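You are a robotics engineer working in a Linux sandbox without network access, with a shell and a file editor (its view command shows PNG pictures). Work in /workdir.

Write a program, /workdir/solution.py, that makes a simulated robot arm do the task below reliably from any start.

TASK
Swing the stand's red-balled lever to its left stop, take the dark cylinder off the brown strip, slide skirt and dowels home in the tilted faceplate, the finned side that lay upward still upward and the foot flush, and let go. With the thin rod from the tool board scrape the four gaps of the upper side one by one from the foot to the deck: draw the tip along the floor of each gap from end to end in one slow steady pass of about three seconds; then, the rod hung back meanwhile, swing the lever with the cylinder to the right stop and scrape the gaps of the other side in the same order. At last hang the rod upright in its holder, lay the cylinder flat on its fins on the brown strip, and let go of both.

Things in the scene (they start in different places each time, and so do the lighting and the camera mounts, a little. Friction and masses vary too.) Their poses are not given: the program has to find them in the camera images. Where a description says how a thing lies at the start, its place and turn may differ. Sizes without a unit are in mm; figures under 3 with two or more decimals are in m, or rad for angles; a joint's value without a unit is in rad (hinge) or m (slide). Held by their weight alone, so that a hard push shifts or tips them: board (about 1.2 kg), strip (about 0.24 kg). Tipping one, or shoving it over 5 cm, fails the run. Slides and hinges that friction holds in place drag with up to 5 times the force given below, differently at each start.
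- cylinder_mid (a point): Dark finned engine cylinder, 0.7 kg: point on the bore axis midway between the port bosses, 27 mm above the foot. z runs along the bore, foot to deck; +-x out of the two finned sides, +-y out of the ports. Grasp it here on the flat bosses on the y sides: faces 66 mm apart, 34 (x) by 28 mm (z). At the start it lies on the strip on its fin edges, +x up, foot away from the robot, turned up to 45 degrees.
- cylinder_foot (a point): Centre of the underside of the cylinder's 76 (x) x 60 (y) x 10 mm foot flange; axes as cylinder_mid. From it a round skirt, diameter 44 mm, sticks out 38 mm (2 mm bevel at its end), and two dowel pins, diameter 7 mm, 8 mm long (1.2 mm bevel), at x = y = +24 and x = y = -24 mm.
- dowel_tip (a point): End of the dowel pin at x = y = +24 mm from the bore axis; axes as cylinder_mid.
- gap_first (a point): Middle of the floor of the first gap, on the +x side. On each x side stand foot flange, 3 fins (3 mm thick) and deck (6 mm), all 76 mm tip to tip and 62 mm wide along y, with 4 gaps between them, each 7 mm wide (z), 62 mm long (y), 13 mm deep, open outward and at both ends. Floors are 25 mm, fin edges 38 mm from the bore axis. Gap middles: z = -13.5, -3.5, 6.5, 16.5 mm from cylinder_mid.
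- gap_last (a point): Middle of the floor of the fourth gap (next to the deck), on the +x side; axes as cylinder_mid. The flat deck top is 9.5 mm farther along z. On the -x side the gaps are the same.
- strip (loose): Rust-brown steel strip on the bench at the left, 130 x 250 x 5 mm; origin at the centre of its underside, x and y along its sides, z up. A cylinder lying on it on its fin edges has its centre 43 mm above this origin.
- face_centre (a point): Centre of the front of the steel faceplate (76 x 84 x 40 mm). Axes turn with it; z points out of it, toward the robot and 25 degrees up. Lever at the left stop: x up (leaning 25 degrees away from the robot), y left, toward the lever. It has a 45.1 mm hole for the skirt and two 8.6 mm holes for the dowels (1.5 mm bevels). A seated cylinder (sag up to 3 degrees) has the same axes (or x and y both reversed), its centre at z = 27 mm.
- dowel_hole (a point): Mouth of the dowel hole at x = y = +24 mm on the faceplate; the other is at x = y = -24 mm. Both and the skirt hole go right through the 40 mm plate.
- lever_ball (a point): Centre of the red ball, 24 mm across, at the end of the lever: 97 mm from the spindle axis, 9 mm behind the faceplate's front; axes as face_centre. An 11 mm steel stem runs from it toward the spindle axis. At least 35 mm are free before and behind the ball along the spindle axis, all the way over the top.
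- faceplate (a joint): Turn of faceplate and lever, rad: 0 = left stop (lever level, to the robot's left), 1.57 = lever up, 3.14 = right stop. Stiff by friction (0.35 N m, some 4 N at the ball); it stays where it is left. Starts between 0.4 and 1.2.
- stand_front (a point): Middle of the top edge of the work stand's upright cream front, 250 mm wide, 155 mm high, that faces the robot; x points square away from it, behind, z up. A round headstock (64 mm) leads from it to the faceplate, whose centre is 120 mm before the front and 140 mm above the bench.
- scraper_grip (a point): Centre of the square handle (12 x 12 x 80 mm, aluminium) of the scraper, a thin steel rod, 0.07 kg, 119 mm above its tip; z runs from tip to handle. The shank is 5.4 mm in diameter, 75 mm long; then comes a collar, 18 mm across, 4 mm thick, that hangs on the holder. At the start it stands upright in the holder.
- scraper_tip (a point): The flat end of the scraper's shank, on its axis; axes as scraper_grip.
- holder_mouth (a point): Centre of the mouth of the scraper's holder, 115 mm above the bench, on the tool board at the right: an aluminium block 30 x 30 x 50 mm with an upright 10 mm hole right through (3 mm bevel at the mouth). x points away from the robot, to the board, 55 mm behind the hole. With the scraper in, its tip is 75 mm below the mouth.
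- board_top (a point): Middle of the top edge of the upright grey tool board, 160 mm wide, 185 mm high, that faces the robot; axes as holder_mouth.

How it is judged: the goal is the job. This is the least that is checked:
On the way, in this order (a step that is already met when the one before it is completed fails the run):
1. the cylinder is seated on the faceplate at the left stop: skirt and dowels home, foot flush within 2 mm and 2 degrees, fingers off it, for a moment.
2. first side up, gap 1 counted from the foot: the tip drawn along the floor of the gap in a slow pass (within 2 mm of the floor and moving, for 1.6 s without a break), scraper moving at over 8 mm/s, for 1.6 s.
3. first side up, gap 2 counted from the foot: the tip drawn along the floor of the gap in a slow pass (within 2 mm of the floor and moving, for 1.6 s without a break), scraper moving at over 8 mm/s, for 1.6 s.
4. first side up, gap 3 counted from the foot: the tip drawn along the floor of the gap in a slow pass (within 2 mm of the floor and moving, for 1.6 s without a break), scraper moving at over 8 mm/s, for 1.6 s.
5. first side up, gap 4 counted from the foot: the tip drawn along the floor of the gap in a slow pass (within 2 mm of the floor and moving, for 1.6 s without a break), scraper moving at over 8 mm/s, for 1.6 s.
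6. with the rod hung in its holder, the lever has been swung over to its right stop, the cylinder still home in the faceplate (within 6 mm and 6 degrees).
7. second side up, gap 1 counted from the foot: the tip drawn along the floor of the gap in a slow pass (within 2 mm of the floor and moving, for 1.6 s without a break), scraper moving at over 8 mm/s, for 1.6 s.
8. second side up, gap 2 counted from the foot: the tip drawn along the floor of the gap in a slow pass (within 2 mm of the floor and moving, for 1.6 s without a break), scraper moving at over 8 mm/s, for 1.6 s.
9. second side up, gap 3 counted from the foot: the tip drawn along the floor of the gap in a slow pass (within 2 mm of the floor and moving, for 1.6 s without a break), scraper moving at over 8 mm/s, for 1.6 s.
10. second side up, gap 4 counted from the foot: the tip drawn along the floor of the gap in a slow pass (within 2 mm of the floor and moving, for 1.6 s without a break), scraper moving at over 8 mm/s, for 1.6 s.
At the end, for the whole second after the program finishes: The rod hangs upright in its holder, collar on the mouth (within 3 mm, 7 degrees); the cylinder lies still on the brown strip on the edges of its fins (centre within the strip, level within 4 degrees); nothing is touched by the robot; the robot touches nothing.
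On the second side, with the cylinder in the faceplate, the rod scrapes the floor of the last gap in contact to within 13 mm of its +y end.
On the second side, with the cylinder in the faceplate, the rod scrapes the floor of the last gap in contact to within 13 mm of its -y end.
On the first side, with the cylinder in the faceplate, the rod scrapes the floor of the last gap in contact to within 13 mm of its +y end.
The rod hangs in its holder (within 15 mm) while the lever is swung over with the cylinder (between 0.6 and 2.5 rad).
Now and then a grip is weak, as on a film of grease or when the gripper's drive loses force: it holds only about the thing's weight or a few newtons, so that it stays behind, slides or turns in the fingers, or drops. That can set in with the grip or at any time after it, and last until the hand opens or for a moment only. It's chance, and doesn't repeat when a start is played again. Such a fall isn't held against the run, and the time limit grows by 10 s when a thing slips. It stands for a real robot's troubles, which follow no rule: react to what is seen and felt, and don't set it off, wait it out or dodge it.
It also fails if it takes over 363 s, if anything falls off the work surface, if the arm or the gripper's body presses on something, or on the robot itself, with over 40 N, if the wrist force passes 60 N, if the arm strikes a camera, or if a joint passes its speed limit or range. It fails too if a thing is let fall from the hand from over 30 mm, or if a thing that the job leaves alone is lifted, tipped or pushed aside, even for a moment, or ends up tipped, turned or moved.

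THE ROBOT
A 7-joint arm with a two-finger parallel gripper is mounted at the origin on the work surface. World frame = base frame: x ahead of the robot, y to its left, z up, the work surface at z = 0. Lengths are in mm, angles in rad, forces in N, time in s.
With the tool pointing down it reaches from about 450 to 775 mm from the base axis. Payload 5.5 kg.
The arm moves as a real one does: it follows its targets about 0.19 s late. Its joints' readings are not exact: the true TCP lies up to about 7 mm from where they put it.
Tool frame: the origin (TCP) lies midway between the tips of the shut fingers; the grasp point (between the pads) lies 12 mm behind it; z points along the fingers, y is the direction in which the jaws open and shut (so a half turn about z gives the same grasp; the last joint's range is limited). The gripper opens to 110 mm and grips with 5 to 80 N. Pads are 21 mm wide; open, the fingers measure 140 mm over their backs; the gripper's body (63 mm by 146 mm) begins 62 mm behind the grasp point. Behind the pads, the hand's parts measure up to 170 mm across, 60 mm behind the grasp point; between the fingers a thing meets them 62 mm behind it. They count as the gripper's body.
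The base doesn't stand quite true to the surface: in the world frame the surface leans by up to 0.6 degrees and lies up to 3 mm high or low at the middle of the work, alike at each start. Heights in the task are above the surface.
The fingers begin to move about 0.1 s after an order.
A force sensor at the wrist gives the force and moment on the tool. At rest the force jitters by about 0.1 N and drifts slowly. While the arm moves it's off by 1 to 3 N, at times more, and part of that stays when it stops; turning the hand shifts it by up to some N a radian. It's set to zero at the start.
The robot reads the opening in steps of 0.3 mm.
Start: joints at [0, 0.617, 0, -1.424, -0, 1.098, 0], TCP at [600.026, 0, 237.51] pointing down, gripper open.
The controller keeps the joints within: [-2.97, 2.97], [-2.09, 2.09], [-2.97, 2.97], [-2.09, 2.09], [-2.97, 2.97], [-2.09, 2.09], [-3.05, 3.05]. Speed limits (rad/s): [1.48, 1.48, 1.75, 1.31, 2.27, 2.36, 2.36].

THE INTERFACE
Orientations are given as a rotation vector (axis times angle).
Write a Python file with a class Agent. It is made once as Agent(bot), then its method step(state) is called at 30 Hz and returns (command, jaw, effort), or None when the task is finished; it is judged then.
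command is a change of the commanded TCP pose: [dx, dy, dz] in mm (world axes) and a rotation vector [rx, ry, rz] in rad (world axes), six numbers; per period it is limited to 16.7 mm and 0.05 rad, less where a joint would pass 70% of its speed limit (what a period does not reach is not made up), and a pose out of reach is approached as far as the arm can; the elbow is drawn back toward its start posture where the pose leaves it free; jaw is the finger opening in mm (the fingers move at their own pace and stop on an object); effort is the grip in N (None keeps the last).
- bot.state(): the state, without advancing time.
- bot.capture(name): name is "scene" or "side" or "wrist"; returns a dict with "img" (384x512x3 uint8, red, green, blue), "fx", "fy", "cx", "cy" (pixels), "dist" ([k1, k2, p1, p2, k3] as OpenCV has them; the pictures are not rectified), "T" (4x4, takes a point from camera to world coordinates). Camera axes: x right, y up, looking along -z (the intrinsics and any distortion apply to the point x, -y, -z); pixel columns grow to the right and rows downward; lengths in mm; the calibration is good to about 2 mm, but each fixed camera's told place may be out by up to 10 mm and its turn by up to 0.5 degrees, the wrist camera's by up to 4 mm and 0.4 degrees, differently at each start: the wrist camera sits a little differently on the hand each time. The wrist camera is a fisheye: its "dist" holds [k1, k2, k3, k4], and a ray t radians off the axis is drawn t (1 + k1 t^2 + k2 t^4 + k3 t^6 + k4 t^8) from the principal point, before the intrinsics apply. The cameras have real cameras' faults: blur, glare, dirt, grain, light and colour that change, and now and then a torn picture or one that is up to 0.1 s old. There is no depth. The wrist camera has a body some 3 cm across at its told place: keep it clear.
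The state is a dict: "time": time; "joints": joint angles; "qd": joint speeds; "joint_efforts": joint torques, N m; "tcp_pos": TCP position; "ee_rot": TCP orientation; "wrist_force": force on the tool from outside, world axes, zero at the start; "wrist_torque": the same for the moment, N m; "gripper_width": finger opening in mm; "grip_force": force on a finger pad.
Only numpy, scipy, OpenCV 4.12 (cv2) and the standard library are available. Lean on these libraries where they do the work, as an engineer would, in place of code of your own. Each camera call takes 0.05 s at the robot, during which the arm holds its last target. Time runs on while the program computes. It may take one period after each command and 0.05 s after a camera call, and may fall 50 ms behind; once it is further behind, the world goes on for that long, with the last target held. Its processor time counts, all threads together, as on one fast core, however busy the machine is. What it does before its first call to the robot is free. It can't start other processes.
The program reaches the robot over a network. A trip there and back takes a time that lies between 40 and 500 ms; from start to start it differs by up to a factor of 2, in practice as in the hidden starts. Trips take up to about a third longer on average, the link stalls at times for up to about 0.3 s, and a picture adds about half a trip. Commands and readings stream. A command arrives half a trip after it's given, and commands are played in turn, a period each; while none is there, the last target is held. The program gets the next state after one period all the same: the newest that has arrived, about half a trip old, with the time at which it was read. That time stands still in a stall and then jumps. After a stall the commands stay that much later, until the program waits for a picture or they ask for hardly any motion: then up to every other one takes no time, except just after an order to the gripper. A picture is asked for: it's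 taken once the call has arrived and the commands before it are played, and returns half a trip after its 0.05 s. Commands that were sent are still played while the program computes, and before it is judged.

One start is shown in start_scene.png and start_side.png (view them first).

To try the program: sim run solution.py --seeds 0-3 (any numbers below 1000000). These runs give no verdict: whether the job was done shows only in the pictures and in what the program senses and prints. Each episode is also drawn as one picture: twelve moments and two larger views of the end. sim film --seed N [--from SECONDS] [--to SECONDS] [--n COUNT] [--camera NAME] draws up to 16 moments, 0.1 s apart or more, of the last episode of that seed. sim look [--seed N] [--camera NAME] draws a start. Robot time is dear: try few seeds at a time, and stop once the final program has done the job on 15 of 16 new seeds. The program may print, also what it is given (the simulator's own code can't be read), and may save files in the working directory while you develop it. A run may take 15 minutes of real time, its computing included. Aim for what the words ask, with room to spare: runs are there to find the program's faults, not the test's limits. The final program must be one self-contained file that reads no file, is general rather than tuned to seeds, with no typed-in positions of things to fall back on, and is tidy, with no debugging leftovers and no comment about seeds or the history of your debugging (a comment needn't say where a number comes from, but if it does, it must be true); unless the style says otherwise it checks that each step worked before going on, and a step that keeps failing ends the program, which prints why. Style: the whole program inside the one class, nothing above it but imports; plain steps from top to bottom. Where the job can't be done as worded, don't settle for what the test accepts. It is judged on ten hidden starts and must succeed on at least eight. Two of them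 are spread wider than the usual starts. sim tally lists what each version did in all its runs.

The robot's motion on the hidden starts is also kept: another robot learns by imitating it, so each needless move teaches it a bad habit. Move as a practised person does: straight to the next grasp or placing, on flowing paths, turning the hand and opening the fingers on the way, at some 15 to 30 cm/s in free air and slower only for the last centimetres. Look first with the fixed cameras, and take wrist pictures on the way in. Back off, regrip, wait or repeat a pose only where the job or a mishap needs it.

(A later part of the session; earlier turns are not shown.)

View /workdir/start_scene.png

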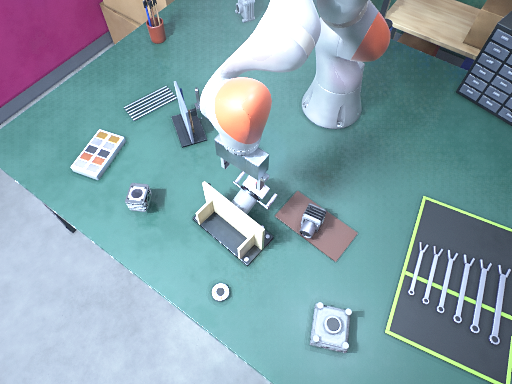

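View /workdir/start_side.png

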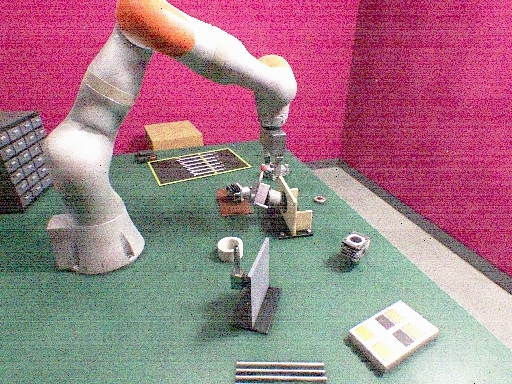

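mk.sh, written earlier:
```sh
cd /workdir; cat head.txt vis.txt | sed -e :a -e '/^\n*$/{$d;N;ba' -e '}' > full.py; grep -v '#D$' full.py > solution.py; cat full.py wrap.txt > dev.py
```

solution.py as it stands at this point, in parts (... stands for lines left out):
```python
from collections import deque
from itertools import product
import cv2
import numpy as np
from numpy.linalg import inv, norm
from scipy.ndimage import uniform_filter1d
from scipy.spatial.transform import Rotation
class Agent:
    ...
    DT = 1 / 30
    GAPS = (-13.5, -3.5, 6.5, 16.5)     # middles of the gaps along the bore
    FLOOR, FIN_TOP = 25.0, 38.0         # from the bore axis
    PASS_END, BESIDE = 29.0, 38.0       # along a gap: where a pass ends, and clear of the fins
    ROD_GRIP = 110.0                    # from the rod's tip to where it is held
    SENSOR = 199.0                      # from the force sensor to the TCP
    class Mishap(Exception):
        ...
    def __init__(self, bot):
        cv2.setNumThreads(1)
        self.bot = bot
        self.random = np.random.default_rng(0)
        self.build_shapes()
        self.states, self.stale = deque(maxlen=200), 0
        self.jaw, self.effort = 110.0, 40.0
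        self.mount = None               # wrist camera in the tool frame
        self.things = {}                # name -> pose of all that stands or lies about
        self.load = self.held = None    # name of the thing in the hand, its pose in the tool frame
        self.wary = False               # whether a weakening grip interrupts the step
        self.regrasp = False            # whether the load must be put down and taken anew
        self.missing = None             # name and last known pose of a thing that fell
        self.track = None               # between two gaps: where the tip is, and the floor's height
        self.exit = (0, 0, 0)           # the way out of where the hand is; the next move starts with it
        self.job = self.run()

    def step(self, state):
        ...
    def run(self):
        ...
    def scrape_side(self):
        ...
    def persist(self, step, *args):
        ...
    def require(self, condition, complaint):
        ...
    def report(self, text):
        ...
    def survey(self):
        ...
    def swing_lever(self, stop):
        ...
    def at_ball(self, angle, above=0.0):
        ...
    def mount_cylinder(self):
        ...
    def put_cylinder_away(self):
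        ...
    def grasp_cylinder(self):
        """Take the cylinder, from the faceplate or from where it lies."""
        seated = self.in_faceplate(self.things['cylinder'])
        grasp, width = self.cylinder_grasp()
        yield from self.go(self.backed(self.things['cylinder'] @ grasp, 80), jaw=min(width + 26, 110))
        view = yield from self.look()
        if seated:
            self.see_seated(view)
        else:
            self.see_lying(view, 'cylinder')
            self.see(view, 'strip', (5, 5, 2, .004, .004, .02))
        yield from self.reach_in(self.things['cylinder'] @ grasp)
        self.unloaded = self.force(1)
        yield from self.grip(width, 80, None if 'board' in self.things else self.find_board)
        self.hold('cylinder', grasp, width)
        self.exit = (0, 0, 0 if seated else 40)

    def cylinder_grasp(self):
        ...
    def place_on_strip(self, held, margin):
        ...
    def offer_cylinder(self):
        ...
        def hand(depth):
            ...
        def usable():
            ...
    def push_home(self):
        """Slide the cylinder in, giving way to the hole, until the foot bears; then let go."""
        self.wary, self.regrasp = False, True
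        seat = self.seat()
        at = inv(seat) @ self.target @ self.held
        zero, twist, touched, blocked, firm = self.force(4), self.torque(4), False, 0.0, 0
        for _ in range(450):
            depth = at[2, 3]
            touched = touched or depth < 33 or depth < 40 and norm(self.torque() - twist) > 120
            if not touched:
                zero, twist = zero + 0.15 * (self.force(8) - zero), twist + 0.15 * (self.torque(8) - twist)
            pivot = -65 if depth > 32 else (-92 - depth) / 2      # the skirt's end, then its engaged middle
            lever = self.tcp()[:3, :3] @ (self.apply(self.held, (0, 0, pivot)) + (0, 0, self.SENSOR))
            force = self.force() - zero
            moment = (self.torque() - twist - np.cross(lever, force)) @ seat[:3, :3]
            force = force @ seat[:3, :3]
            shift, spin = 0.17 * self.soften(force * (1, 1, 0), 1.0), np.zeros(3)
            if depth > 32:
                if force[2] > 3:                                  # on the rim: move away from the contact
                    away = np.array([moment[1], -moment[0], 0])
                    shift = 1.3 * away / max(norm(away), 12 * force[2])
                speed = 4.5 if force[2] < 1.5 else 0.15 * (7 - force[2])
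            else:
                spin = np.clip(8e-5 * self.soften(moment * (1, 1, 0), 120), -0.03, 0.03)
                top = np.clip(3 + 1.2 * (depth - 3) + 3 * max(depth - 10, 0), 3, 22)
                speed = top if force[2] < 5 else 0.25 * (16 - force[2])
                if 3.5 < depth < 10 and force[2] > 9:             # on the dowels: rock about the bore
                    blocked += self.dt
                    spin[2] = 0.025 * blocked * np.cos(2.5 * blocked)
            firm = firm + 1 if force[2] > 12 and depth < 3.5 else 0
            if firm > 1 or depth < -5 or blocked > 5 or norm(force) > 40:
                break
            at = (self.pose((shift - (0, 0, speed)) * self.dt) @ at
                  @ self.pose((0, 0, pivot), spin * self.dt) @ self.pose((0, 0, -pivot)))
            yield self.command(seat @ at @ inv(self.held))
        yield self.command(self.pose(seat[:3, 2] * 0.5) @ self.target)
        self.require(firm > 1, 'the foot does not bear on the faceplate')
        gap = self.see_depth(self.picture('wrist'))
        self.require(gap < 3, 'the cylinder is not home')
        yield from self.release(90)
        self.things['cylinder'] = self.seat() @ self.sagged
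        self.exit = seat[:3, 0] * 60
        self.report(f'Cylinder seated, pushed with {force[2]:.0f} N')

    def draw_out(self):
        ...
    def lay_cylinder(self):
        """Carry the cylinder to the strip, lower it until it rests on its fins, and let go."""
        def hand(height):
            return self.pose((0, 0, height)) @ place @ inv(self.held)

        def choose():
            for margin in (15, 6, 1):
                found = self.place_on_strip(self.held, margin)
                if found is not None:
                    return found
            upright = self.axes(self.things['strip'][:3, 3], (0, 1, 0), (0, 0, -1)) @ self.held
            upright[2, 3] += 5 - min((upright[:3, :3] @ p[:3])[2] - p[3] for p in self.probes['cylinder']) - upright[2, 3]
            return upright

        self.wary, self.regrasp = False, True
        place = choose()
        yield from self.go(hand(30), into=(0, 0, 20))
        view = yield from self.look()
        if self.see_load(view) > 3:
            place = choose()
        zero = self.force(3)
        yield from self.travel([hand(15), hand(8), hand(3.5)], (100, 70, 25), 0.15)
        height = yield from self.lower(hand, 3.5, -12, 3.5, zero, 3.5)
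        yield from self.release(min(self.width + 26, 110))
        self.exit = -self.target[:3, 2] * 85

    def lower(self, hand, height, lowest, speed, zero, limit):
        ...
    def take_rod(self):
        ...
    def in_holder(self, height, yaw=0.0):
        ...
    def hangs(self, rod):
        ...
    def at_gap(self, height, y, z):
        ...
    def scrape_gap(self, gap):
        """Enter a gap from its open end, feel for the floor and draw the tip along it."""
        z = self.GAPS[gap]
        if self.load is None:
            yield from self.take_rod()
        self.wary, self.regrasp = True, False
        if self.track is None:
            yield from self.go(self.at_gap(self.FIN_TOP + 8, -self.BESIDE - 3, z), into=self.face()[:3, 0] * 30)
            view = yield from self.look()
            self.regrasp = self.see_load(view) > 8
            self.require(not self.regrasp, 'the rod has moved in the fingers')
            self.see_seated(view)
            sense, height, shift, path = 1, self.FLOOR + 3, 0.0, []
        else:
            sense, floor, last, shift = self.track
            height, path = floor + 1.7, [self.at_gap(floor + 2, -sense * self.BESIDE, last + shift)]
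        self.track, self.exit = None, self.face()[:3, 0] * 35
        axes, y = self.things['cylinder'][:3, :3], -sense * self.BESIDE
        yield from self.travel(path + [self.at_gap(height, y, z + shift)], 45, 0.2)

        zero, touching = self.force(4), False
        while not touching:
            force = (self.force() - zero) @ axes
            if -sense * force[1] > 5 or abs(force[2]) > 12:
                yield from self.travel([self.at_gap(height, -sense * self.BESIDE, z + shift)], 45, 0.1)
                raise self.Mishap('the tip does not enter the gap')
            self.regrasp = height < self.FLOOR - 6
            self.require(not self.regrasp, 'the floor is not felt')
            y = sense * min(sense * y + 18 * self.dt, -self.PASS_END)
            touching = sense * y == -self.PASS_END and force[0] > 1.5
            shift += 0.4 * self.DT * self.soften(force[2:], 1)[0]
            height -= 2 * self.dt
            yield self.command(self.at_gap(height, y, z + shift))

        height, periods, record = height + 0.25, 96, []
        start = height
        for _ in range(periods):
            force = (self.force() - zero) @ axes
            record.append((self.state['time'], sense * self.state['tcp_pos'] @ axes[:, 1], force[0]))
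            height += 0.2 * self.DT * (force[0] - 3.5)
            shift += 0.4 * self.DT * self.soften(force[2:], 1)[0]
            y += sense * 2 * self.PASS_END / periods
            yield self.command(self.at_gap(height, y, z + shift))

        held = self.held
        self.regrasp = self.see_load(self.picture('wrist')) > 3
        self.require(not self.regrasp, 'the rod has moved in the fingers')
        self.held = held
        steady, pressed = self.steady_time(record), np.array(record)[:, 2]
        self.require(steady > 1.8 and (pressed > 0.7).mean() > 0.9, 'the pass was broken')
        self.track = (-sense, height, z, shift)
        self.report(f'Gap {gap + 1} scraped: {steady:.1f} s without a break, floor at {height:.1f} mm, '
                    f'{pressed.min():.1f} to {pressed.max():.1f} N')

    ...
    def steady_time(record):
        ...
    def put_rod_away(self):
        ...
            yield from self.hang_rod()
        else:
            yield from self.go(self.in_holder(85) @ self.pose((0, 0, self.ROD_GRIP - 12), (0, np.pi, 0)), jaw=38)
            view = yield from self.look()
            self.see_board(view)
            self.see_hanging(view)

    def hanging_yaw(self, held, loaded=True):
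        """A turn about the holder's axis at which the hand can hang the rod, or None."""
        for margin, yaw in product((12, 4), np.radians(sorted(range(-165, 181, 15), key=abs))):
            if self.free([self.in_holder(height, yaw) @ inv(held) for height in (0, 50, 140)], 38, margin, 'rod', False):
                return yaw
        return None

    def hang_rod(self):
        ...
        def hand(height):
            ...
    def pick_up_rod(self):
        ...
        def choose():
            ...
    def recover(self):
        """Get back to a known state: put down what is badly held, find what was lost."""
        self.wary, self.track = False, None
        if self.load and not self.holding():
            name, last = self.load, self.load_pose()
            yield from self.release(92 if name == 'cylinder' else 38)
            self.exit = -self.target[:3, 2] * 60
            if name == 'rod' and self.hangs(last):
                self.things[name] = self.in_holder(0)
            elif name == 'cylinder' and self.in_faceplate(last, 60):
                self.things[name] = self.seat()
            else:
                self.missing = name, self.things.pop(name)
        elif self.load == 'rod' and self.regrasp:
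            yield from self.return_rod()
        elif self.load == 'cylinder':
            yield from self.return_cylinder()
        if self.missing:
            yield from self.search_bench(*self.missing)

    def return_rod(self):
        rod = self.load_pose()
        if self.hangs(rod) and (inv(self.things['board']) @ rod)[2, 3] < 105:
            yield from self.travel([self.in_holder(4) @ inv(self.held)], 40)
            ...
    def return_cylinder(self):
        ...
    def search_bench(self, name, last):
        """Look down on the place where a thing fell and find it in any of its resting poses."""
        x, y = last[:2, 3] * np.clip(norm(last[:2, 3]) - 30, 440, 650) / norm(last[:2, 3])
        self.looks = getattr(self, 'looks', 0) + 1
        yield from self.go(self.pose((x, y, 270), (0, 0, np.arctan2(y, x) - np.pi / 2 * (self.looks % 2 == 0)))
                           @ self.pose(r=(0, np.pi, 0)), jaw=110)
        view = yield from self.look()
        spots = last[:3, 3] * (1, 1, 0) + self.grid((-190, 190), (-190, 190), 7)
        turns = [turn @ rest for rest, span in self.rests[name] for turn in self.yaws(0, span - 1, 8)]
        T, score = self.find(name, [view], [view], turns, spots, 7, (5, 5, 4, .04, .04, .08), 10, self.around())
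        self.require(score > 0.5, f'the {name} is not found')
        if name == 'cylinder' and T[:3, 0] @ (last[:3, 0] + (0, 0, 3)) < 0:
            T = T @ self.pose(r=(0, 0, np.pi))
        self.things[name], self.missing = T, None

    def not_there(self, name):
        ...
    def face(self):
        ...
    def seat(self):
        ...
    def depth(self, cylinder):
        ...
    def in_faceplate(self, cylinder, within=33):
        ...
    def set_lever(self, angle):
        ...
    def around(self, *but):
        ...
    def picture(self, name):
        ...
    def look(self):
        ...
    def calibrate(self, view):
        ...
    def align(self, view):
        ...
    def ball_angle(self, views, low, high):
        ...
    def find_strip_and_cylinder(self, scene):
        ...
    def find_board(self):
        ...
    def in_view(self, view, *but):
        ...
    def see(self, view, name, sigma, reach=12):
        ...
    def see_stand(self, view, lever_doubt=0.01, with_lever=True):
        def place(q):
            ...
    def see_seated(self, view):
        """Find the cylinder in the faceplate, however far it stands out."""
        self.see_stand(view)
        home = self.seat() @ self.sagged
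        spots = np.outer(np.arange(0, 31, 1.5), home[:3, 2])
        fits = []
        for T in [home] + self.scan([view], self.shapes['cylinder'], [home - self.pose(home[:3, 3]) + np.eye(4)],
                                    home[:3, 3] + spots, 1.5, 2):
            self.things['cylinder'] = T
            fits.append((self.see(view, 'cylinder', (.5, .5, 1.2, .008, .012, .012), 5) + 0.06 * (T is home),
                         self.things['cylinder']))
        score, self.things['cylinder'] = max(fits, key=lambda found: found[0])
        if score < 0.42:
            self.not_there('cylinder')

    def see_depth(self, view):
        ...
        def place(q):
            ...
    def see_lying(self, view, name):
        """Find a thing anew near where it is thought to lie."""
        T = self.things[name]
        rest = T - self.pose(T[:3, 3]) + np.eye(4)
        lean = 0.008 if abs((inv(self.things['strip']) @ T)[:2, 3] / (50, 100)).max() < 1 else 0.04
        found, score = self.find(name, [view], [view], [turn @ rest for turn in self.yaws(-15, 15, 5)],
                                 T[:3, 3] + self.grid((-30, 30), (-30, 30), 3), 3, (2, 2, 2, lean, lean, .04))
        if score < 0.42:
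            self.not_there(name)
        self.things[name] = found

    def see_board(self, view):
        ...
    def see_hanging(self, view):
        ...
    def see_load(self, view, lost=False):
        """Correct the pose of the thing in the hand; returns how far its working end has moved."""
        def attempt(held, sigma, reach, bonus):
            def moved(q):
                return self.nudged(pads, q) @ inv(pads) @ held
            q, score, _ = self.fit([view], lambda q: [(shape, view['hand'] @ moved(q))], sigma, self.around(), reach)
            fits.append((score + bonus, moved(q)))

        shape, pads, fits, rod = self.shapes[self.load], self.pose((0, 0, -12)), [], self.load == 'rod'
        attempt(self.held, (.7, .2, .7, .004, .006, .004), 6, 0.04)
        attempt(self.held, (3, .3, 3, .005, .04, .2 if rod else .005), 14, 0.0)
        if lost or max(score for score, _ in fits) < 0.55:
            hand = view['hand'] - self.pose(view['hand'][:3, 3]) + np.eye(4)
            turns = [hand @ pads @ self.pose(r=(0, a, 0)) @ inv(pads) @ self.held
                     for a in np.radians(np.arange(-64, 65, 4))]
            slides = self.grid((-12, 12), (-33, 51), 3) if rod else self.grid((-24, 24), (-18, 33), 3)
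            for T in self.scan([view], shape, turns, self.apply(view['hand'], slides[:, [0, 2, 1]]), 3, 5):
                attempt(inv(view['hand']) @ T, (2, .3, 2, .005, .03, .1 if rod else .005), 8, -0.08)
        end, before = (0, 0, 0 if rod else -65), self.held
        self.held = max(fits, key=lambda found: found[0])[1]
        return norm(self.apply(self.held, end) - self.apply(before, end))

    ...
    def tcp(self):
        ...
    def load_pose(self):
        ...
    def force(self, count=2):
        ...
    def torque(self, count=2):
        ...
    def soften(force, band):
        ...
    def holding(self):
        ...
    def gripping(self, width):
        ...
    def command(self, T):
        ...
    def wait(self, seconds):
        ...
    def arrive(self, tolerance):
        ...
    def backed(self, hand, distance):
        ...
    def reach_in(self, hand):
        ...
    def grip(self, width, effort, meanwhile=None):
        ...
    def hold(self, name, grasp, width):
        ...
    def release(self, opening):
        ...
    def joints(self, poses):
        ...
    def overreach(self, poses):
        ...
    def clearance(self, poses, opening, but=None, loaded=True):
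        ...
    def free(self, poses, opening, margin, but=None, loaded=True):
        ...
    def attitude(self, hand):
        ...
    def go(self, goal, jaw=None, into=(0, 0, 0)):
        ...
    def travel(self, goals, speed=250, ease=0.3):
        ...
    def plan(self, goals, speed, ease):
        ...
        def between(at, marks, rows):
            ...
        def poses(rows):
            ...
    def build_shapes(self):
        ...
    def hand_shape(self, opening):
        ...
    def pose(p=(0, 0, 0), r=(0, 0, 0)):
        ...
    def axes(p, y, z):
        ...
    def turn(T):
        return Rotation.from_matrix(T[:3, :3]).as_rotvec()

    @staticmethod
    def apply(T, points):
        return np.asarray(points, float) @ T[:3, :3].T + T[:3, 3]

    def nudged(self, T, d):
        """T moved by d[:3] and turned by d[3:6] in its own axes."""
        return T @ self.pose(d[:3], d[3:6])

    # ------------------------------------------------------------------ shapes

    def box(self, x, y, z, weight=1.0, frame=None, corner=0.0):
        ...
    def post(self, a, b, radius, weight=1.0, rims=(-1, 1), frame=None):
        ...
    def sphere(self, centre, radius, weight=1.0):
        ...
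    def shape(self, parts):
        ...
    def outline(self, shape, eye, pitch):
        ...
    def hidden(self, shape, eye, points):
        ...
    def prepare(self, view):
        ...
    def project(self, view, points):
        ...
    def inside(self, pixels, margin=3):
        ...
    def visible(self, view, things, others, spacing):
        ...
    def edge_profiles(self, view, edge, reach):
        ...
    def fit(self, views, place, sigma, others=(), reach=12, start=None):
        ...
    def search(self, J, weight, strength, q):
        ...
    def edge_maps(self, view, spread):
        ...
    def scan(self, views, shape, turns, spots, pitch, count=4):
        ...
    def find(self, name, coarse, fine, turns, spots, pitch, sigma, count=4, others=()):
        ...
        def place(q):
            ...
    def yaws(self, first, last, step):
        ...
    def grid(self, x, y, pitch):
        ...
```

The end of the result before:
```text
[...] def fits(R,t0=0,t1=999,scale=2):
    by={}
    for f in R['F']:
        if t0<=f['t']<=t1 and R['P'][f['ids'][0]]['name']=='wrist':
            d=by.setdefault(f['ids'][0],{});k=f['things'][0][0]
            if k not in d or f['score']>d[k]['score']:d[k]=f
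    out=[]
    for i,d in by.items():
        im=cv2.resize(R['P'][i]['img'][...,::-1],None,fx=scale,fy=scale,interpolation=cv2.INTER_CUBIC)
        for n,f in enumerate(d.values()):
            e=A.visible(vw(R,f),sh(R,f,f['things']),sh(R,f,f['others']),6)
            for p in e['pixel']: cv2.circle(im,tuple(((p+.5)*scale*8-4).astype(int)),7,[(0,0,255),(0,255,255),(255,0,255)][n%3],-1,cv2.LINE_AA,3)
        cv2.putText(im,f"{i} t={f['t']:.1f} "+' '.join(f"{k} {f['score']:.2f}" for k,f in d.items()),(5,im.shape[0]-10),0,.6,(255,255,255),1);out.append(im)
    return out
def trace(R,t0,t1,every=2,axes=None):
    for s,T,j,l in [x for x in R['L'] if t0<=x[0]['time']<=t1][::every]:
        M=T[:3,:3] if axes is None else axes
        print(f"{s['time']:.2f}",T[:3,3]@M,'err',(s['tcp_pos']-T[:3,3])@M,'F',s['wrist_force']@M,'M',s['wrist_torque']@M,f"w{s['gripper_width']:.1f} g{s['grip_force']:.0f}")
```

```bash
cd /workdir && sed -n 900,1031p head.txt; sim tally | tail -30
```

```text
        probes += [(x, side * (opening / 2 + 7), z, 8) for x in (-4, 4) for side in (-1, 1) for z in (-7, -25, -45)]
        if self.load and loaded:
            probes += [(*self.apply(self.held, p[:3]), p[3]) for p in self.probes[self.load]]
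        probes = np.array(probes, float)
        points = (poses[:, :3, :3] @ probes[:, :3].T + poses[:, :3, 3:]).astype(np.float32)
        least = (points[:, 2] - probes[:, 3])[:, :body].min(1)
        for shape, T in self.around('strip', but):
            M = (shape['inverse'] @ inv(T)).astype(np.float32)[:, None, :3]
            beyond = abs(M[..., :3] @ points + M[..., 3:]) - shape['core'][:, None, :, None].astype(np.float32)
            distance = norm(np.maximum(beyond, 0), axis=2) + np.minimum(beyond.max(2), 0)
            least = np.minimum(least, (distance - probes[:, 3]).min((0, 2)))
        return least

    def free(self, poses, opening, margin, but=None, loaded=True):
        poses = np.array(poses)
        return not self.overreach(poses) and self.clearance(poses, opening, but, loaded).min() > margin

    def attitude(self, hand):
        """A hand pose as position, lean from straight down (2) and yaw within the last joint's range."""
        axis = np.cross((0, 0, -1), hand[:3, 2])
        lean = axis * np.arctan2(norm(axis), -hand[2, 2]) / (norm(axis) + 1e-12)
        jaws, azimuth = self.pose(r=-lean)[:3, :3] @ hand[:3, 1], np.arctan2(hand[1, 3], hand[0, 3])
        yaw = (np.arctan2(-jaws[0], jaws[1]) - azimuth + np.pi) % (2 * np.pi) - np.pi + azimuth
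        return np.array([*hand[:3, 3], *lean[:2], yaw])

    def go(self, goal, jaw=None, into=(0, 0, 0)):
        """Leave by the exit, cross on the flattest clear arc and come in to the goal from `into`."""
        if goal is self.target:
            goal = self.pose(self.exit) @ goal
        jaw, start, way_out = self.jaw if jaw is None else jaw, self.target[:3, 3], norm(self.exit)
        first, last = self.attitude(self.pose(self.exit) @ self.target), self.attitude(self.pose(into) @ goal)
        shares = np.linspace(0, 1, 17)
        outward = (first + last)[:2] / norm((first + last)[:2])
        options = []
        for rise, out in ((0, 0), (20, 0), (0, -30), (0, 30), (40, 0), (30, -40), (30, 50), (70, 0), (0, -70),
                          (70, -60), (70, 80), (110, 0), (150, 0), (150, 100)):
            rows = first + np.outer(shares ** 2 * (3 - 2 * shares), last - first)
            rows[:, :3] += np.outer(np.sin(np.pi * shares), (*out * outward, rise))
            arc = np.array([self.pose(row[:3], (*row[3:5], 0)) @ self.pose(r=(0, 0, row[5])) @ self.pose(r=(0, np.pi, 0))
                            for row in rows])
            room = self.clearance(arc, self.state['gripper_width'] if self.load else jaw)
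            need = np.minimum(18, np.minimum(room[0] - 1 + 60 * shares, room[-1] - 1 + 60 * (1 - shares)))
            options.append((max((need - room).max(), 0) + 500 * self.overreach(arc), arc))
            if options[-1][0] == 0:
                break
        self.say('go', len(options), options[-1][0], room[[0, -1]])  #D
        if options[-1][0] or len(options) > 1: self.say('  arcs', np.array([o[0] for o in options]))  #D
        for T in self.plan([*min(options, key=lambda option: option[0])[1], goal], 250, 0.4):
            if norm(self.state['tcp_pos'] - start) > way_out:
                self.jaw, self.exit = jaw, (0, 0, 0)
            yield self.command(T)
        self.jaw, self.exit = jaw, (0, 0, 0)

    def travel(self, goals, speed=250, ease=0.3):
        for T in self.plan(goals, speed, ease):
            yield self.command(T)

    def plan(self, goals, speed, ease):
        """One pose per period on a path through the goals, smoothed over `ease` seconds."""
        def between(at, marks, rows):
            return np.column_stack([np.interp(at, marks, column) for column in rows.T])

        def poses(rows):
            out = np.tile(np.eye(4), (len(rows), 1, 1))
            out[:, :3, 3], out[:, :3, :3] = rows[:, :3], Rotation.from_quat(rows[:, 3:]).as_matrix()
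            return out

        knots = np.array([self.target, *goals])
        quats = Rotation.from_matrix(knots[:, :3, :3]).as_quat()
        quats[1:] *= np.cumprod(np.sign((quats[1:] * quats[:-1]).sum(1)))[:, None]
        rows = between(np.arange(10 * len(goals) + 1) / 10, np.arange(len(knots)),
                       np.column_stack([knots[:, :3, 3], quats]))
        change = np.diff(rows, axis=0)
        joint_change = abs(np.diff(np.unwrap(self.joints(poses(rows)), axis=0), axis=0))
        times = np.max([norm(change[:, :3], axis=1) / np.repeat(np.broadcast_to(speed, len(goals)), 10),
                        2 * norm(change[:, 3:], axis=1) / 1.25,
                        (joint_change / (0.58 * np.array([1.48, 1.48, 1.31, 2.27, 2.36, 2.36]))).max(1)], 0)
        marks = np.concatenate([[0], np.cumsum(times + 1e-6)])
        half = max(1, round(ease / self.DT / 4))
        rows = between(np.arange(1 - 2 * half, marks[-1] / self.DT + 2 * half + 1) * self.DT, marks, rows)
        for _ in range(2):
            rows = uniform_filter1d(rows, 2 * half + 1, axis=0, mode='nearest')
        return poses(rows)

    # ------------------------------------------------------------------ models

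    def build_shapes(self):
        box, post = self.box, self.post
        lean = np.radians(25)
        face = self.face_on_stand = self.axes((-120, 0, 140), (0, 1, 0), (-np.cos(lean), 0, np.sin(lean)))
        self.lying = self.axes((0, 0, 43), (0, 1, 0), (-1, 0, 0))       # the cylinder on the strip
        self.sagged = self.pose((-1.1, 0, 0.8), (0, -0.015, 0))         # the cylinder let go in its seat
        stand = [box((-49.7, 79), (-124.6, 124.6), (0, 10)), box((0, 11.3), (-124.5, 124.5), (10, 154.4)),
                 post((0, 0, -130), (0, 0, -52.8), 32, rims=(), frame=face),
                 post((0, 0, -52.8), (0, 0, -44.9), 37, frame=face),
                 box((-16, -10), (-75.5, 75.5), (-54.3, -48.2), frame=face)]
        for s in (-1, 1):
            stand += [box((11.3, 79.4), (s * 85.3, s * 94.5), (10, 94.5)),
                      post((-35.7, s * 110, 10), (-35.7, s * 110, 17), 7, rims=(1,)),
                      post((-12, s * 68.5, -48.2), (-12, s * 68.5, -1.6), 3.9, rims=(1,), frame=face)]
        rotor = [box((-37.8, 37.8), (-41.8, 41.8), (-39.8, 0)), post((0, 0, -1), (0, 0, 0), 23.6, rims=(1,)),
                 post((0, 42, -9), (0, 90, -9), 5.4, rims=()), self.sphere((0, 97, -9), 11.7, 2)]
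        board = [box((55, 64), (-79.5, 79.5), (9, 185)), box((6.6, 103), (-79, 79), (0, 9)),
                 box((-15, 15), (-15, 15), (65, 115), 1.5), box((15, 55), (-6, 6), (71, 99.5))]
        rod = [box((-5.9, 5.9), (-5.9, 5.9), (79, 158.4)), post((0, 0, 75), (0, 0, 79), 8.9),
               post((0, 0, 0), (0, 0, 75), 2.55, rims=(-1,)), post((0, 0, 158.4), (0, 0, 161.5), 4.3, rims=(1,))]
        rod += [box((-6.1, 6.1), (-6.1, 6.1), (z - 0.35, z + 0.35), 0.6) for z in (91.5, 95, 143, 146.7)]
        cylinder = [box((-38, 38), (-30.2, 30.2), (-27, -17), corner=8), box((-38, 38), (-31, 31), (19.9, 25.8), corner=8),
                    box((-25, 25), (-25, 25), (-17, 20), 0), box((-17, 17), (-33, 33), (-14, 14), 0.5),
                    post((0, 0, -63), (0, 0, -27), 21.9, rims=()), post((0, 0, -65.2), (0, 0, -63), 20.7, rims=(-1,))]
        cylinder += [box((-38, 38), (-31, 31), (z - 1.6, z + 1.6), corner=8) for z in (-8.5, 1.5, 11.5)]
        cylinder += [post((s * 24, s * 24, -35), (s * 24, s * 24, -27), 3.5, 0.5, rims=(-1,)) for s in (-1, 1)]
        strip = [box((-65, 65), (-125, 125), (0, 4.5))]
        self.shapes = {name: self.shape(parts) for name, parts in dict(
            stand=stand, rotor=rotor, board=board, rod=rod, cylinder=cylinder, strip=strip).items()}
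        # Spheres (x, y, z, radius) that stand for a carried thing when a path is checked.
        self.probes = dict(rod=[(0, 0, z, 3) for z in range(3, 90, 12)],
                           cylinder=[(x, y, z, 4) for x in (-34, 0, 34) for y in (-28, 0, 28) for z in (-23, 0, 22)]
                           + [(x, y, -57, 8) for x, y in ((14, 0), (-14, 0), (0, 14), (0, -14))])
        # Resting poses on the bench, each with the range of yaws (degrees) that look different.
        self.rests = dict(
            rod=[(self.axes((0, 0, 12), (0, 1, 0), (1, 0, -0.036)), 360)],
            cylinder=[(self.pose((0, 0, -3)) @ self.lying, 360), (self.axes((0, 0, 34), (0, 0, 1), (1, 0, 0)), 360),
                      (self.pose((0, 0, 27), (np.pi, 0, 0)), 180), (self.pose((0, 0, 66)), 180)])

    def hand_shape(self, opening):
        parts = [self.box((-31.5, 31.5), (-74, 74), (-130, -84), 0)]
        for s in (-1, 1):
            parts += [self.box((-10.3, 10.3), (s * opening / 2, s * (opening / 2 + 3)), (-26, 0)),
                      self.box((-10.2, 10.2), (s * (opening / 2 + 3.2), s * (opening / 2 + 14.7)), (-60, 0.4))]
        return self.shape(parts)

version 1, survey.py: 3 runs, on seeds 0-2; peak wrist force 2 N, highest fall 0 mm, largest shift of a thing to be left alone 0 mm
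version 2, snap.py: 24 runs, on seeds 3-26; peak wrist force 0 N, highest fall 0 mm, largest shift of a thing to be left alone 0 mm
version 3, dev.py: 1 runs, on seeds 2; peak wrist force 60 N, highest fall 0 mm, largest shift of a thing to be left alone 0 mm
version 4, dev.py: 1 runs, on seeds 2; peak wrist force 37 N, highest fall 64 mm, largest shift of a thing to be left alone 0 mm
version 5, dev.py: 3 runs, on seeds 0-2; peak wrist force 65 N, highest fall 0 mm, largest shift of a thing to be left alone 0 mm
version 6, dev.py: 4 runs, on seeds 0-3; peak wrist force 48 N, highest fall 0 mm, largest shift of a thing to be left alone 0 mm
version 7, dev.py: 4 runs, on seeds 1-4; peak wrist force 32 N, highest fall 0 mm, largest shift of a thing to be left alone 0 mm
The program as it stands hasn't run.
```

```bash
cd /workdir && cat > ed1.py <<'EOF'
s=open('head.txt').read()
def rep(a,b,n=1):
    global s
    assert s.count(a)>=1,a
    assert n==0 or s.count(a)==n,(s.count(a),a)
    s=s.replace(a,b)
rep("""        self.require(firm > 1, 'the foot does not bear on the faceplate')
        gap = self.see_depth(self.picture('wrist'))
        self.require(gap < 3, 'the cylinder is not home')
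""","""        self.require(firm > 1 and self.gripping(self.width), 'the foot does not bear on the faceplate')
""")
rep("""        self.things['cylinder'] = self.seat() @ self.sagged
        self.exit = seat[:3, 0] * 60
""","""        self.things['cylinder'], self.unseated = self.seat() @ self.sagged, False
        self.exit = seat[:3, 0] * 60
""")
rep("""        self.missing = None             # name and last known pose of a thing that fell
""","""        self.unseated = False           # whether the cylinder was found standing out of its seat
        self.missing = None             # name and last known pose of a thing that fell
        self.searches = 0
""")
rep("""            self.see_seated(view)
            sense, height,""","""            self.see_seated(view)
            self.unseated = self.depth(self.things['cylinder']) > 2.8
            self.require(not self.unseated, 'the cylinder is not home')
            sense, height,""")
rep("""        if self.missing:
            yield from self.search_bench(*self.missing)
""","""        if self.missing:
            yield from self.search_bench(*self.missing)
        if self.unseated and self.load == 'rod':
            yield from self.hang_rod()
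        if self.unseated:
            yield from self.mount_cylinder()
""")
rep("""        self.looks = getattr(self, 'looks', 0) + 1
""","""        self.searches += 1
""")
rep("(self.looks % 2 == 0)","(self.searches % 2 == 0)")
rep("self.grid((-30, 30), (-30, 30), 3), 3, (2, 2, 2, lean","self.grid((-42, 42), (-42, 42), 3), 3, (2, 2, 2, lean")
rep("def hanging_yaw(self, held, loaded=True):","def hanging_yaw(self, held):")
rep("home - self.pose(home[:3, 3]) + np.eye(4)","self.turned(home)")
rep("rest = T - self.pose(T[:3, 3]) + np.eye(4)","rest = self.turned(T)")
rep("hand = view['hand'] - self.pose(view['hand'][:3, 3]) + np.eye(4)","hand = self.turned(view['hand'])")
rep("height = yield from self.lower(hand, 3.5, -12, 3.5, zero, 3.5)","height = yield from self.lower(hand, 3.5, -12, 2.5, zero, 3)")
open('head.txt','w').write(s)
s=open('vis.txt').read()
rep("""    def nudged(self""","""    def turned(self, T):
        \"\"\"T without its shift.\"\"\"
        return self.pose(-T[:3, 3]) @ T

    def nudged(self""")
open('vis.txt','w').write(s)
EOF
python3 ed1.py && sh mk.sh && sim run dev.py --seeds 3,5,6,7 > o1.txt 2>&1; grep -vE "^ *[0-9.]+ (go|see |hanging|pass|  arcs)" o1.txt | cut -c1-190 | head -170
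```

```text
seed 3: ran (113.26 s, 1.11 s of it while the program computed)
  peaks (forces smoothed over 0.04 s; joint_speed as a share of its limit): {'wrist_N': 30.48, 'joint_speed': 0.57}
  printed:
    tag 1059680
       0.5 strip [524.611 297.321  -0.001] [-171.204  321.579   42.891] 0.702
       0.5 stand [663.424 -30.137  -0.595] 0.742 0.47
       8.8 swung -0.067 [-0.079  1.903  0.253] 10.19 14.78 22.62
      9.1 s  Lever at the left stop
      11.5 lying [6.064 2.821 1.447] 0.882
      13.1 board [ 531.349 -251.534   -0.633] 0.836 [-140.501 -216.719   -0.322]
      13.1 gripped 65.772 79.931
      21.9 seated [-0.333 -0.171 -0.482] [ 0.003  0.002 -0.   ] [ 2.803 -0.47  14.275] 0.0
     22.1 s  Cylinder seated, pushed with 14 N
      26.3 gripped 11.484 70.004
      28.7 seated depth 1.915 0.877
     35.7 s  Gap 1 scraped: 2.9 s without a break, floor at 22.9 mm, 2.2 to 5.4 N
     40.9 s  Gap 2 scraped: 2.9 s without a break, floor at 22.6 mm, 2.0 to 4.7 N
     46.2 s  Gap 3 scraped: 2.9 s without a break, floor at 22.6 mm, 2.2 to 5.2 N
     51.4 s  Gap 4 scraped: 2.9 s without a break, floor at 22.2 mm, 2.3 to 4.7 N
      56.2 hung -0.583
     56.4 s  Rod hung in its holder
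      66.4 swung 3.199 [ 0.4   -2.042  2.454] 12.381 16.507 22.62
     66.7 s  Lever at the right stop
      70.1 gripped 11.484 70.008
      72.5 seated depth 0.292 0.936
     79.0 s  Gap 1 scraped: 2.9 s without a break, floor at 23.8 mm, 2.1 to 5.1 N
     84.5 s  Gap 2 scraped: 2.2 s without a break, floor at 23.4 mm, 2.1 to 4.6 N
     89.8 s  Gap 3 scraped: 2.8 s without a break, floor at 23.1 mm, 1.9 to 4.6 N
     95.2 s  Gap 4 scraped: 2.1 s without a break, floor at 22.5 mm, 1.8 to 4.2 N
      99.9 hung -0.333
    100.1 s  Rod hung in its holder
     102.7 seated depth 2.003 0.99
     104.2 gripped 65.772 79.967
     110.3 laid -0.667 [-0.479 -0.998  6.474]
     111.8 lying [ 0.046 -0.098 -0.335] 0.88
    111.8 s  Cylinder on the strip, 0 mm from its middle
    111.8 s  Done
seed 5: ran (113.85 s, 1.18 s of it while the program computed)
  peaks (forces smoothed over 0.04 s; joint_speed as a share of its limit): {'wrist_N': 21.7, 'joint_speed': 0.58}
  printed:
    tag 1049368
       0.6 strip [453.307 311.828  -0.   ] [-237.721  248.584   44.138] 0.444
       0.6 stand [709.899 -10.104  -0.399] 0.711 0.47
       9.4 swung -0.073 [0.083 2.163 0.237] 5.676 10.412 22.62
      9.7 s  Lever at the left stop
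      12.0 lying [-28.479  12.857   0.99 ] 0.822
      13.8 board [ 502.325 -178.215   -1.032] 0.612 [-197.01  -180.196   -0.169]
      13.8 gripped 65.772 79.921
      22.0 seated [ 0.301 -0.16  -0.351] [ 0.003  0.006 -0.   ] [ 3.75  -0.337 13.293] 0.0
     22.3 s  Cylinder seated, pushed with 13 N
      26.8 gripped 11.484 69.994
      29.8 seated depth 0.311 0.905
     36.1 s  Gap 1 scraped: 2.9 s without a break, floor at 24.5 mm, 2.3 to 5.5 N
     41.3 s  Gap 2 scraped: 2.9 s without a break, floor at 24.3 mm, 1.9 to 4.6 N
     46.6 s  Gap 3 scraped: 2.9 s without a break, floor at 23.9 mm, 1.9 to 4.5 N
     51.9 s  Gap 4 scraped: 2.9 s without a break, floor at 23.3 mm, 2.1 to 4.0 N
      57.2 hung -0.917
     57.5 s  Rod hung in its holder
      67.3 swung 3.179 [-0.204 -0.997  0.927] 6.588 10.298 22.62
     67.5 s  Lever at the right stop
      71.2 gripped 11.484 69.993
      74.2 seated depth 0.115 0.892
     80.4 s  Gap 1 scraped: 2.9 s without a break, floor at 24.6 mm, 2.1 to 5.2 N
     85.6 s  Gap 2 scraped: 2.9 s without a break, floor at 24.3 mm, 2.0 to 4.5 N
     91.0 s  Gap 3 scraped: 2.8 s without a break, floor at 23.9 mm, 2.1 to 4.8 N
     96.3 s  Gap 4 scraped: 2.9 s without a break, floor at 23.3 mm, 1.8 to 3.9 N
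     101.4 hung -0.583
    101.6 s  Rod hung in its holder
     104.1 seated depth 1.84 0.959
     105.7 gripped 65.772 79.987
     110.8 laid 1.333 [-0.653 -1.032  7.392]
     112.4 lying [-0.05  -0.084 -1.404] 0.854
    112.4 s  Cylinder on the strip, 0 mm from its middle
    112.4 s  Done
seed 6: ran (127.08 s, 1.46 s of it while the program computed)
  peaks (forces smoothed over 0.04 s; joint_speed as a share of its limit): {'wrist_N': 32.54, 'joint_speed': 0.58}
  printed:
    tag 1043720
       0.6 strip [437.26  261.193  -0.001] [-269.127  210.805   42.626] 0.599
       0.6 stand [671.001  16.211   0.178] 0.586 1.205
       8.1 swung -0.019 [0.123 0.25  0.227] 10.759 15.46 22.62
      8.4 s  Lever at the left stop
      10.7 lying [0.865 0.997 1.173] 0.772
      12.3 board [ 472.472 -129.1      0.257] 0.674 [-195.642 -150.775   -0.249]
      12.3 gripped 65.772 79.937
      24.6 seated [ 4.629 -0.919  1.522] [ 0.002 -0.004  0.   ] [ 1.307 -1.089 14.286] 0.0
     24.9 s  Cylinder seated, pushed with 14 N
      29.6 gripped 11.484 69.994
      32.4 seated depth 1.975 0.775
     38.2 s  Gap 1 scraped: 2.9 s without a break, floor at 25.5 mm, 2.0 to 5.4 N
     43.5 s  Gap 2 scraped: 2.9 s without a break, floor at 25.2 mm, 2.1 to 5.7 N
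     48.9 s  Gap 3 scraped: 2.9 s without a break, floor at 25.1 mm, 2.1 to 5.2 N
     54.2 s  Gap 4 scraped: 2.9 s without a break, floor at 24.8 mm, 2.0 to 5.0 N
      59.5 hung -1.167
     59.8 s  Rod hung in its holder
      69.9 swung 3.2 [-0.266 -1.703  1.3  ] 12.095 15.64 22.62
     70.3 s  Lever at the right stop
      74.5 gripped 12.18 69.998
      77.5 seated depth -0.026 0.828
     83.8 s  Gap 1 scraped: 2.9 s without a break, floor at 24.5 mm, 2.4 to 5.7 N
     89.1 s  Gap 2 scraped: 2.9 s without a break, floor at 24.0 mm, 1.7 to 5.2 N
     94.6 s  Gap 3 scraped: 2.9 s without a break, floor at 23.7 mm, 1.9 to 4.6 N
    100.1 s  Mishap in scrape_gap: the pass was broken
     101.6 seated depth 1.427 0.77
    108.5 s  Gap 4 scraped: 2.9 s without a break, floor at 23.5 mm, 1.9 to 5.0 N
     114.5 hung -2.667
    114.7 s  Rod hung in its holder
     117.3 seated depth 1.63 0.939
     118.9 gripped 65.772 79.999
     124.0 laid 0.833 [ 0.01  -1.574  5.95 ]
     125.7 lying [-0.222  0.08  -1.105] 0.778
    125.7 s  Cylinder on the strip, 0 mm from its middle
    125.7 s  Done
seed 7: ran (169.5 s, 1.65 s of it while the program computed)
  peaks (forces smoothed over 0.04 s; joint_speed as a share of its limit): {'wrist_N': 28.6, 'joint_speed': 0.52}
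  printed:
    tag 1034342
       0.8 strip [475.74  313.034  -0.001] [-103.454  291.036   44.714] 0.717
       0.8 stand [556.055  24.836  -1.239] 0.767 0.65
       8.0 swung -0.02 [0.06  0.597 0.175] 4.751 10.103 22.62
      8.3 s  Lever at the left stop
      10.7 lying [-1.135  2.325  1.454] 0.861
      12.9 board [ 540.281 -227.608   -1.297] 0.784 [   1.699 -255.066   -2.399]
      12.9 gripped 65.772 79.921
      31.4 seated [17.054 -0.039 35.3  ] [-0. -0. -0.] [ 0.051 -0.135  4.637] 0.0
     31.4 s  Mishap in mount_cylinder: the foot does not bear on the faceplate
      31.9 depth 33.302 [[ 0.136  0.085  0.03   0.108  0.129  0.232  0.181  0.243  0.256  0.328  0.286]
     [-0.05   3.401  8.199 11.491 16.613 19.786 24.044 26.988 31.745 36.769 39.777]]
      38.5 laid -1.417 [-0.837 -0.755  5.312]
      40.5 lying [-0.253 -0.521  0.028] 0.889
      42.2 gripped 65.772 79.948
      56.8 seated [ 5.217 -3.348  2.03 ] [ 0.003  0.001 -0.   ] [ 2.415 -0.359 14.683] 0.0
     57.2 s  Cylinder seated, pushed with 15 N
      61.9 gripped 11.484 70.003
      64.5 seated depth 2.806 0.882
     64.5 s  Mishap in scrape_gap: the cylinder is not home
      70.1 hung -1.917
     70.4 s  Rod hung in its holder
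      73.1 seated depth 1.601 0.994
      74.7 gripped 65.772 79.998
      75.4 seated [-0.311 -0.121 -0.168] [ 0.003 -0.005 -0.002] [10.087 -0.564 13.411] 0.0
     75.7 s  Cylinder seated, pushed with 13 N
      80.1 gripped 11.484 69.992
      82.7 seated depth 0.625 0.878
     88.8 s  Gap 1 scraped: 2.8 s without a break, floor at 24.8 mm, 2.0 to 7.8 N
     94.1 s  Gap 2 scraped: 2.8 s without a break, floor at 24.6 mm, 1.9 to 5.0 N
     99.6 s  Gap 3 scraped: 2.8 s without a break, floor at 23.9 mm, 1.8 to 4.9 N
    105.1 s  Gap 4 scraped: 2.8 s without a break, floor at 23.6 mm, 2.1 to 5.4 N
     110.4 hung -0.833
    110.7 s  Rod hung in its holder
     120.5 swung 3.167 [-1.7   -1.281 -0.995] 6.413 11.689 22.62
    120.8 s  Lever at the right stop
     124.6 gripped 11.484 70.03
     127.2 seated depth 0.25 0.823
    133.8 s  Gap 1 scraped: 2.8 s without a break, floor at 23.8 mm, 1.9 to 6.3 N
    139.3 s  Gap 2 scraped: 2.8 s without a break, floor at 23.4 mm, 2.1 to 5.6 N
    144.7 s  Gap 3 scraped: 2.8 s without a break, floor at 22.9 mm, 1.9 to 5.1 N
    150.2 s  Gap 4 scraped: 2.8 s without a break, floor at 22.5 mm, 2.1 to 4.8 N
     155.6 hung -1.0
    155.9 s  Rod hung in its holder
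     158.7 seated depth 0.721 1.008
     160.3 gripped 65.772 79.991
     166.3 laid -0.167 [-0.53  -0.959  6.346]
     168.1 lying [-0.312 -0.247 -1.262] 0.898
    168.1 s  Cylinder on the strip, 1 mm from its middle
    168.1 s  Done
seed 3 drawn, picture: /workdir/pics/film_44_3.png
seed 5 drawn, picture: /workdir/pics/film_44_5.png
seed 6 drawn, picture: /workdir/pics/film_44_6.png
seed 7 drawn, picture: /workdir/pics/film_44_7.png
```

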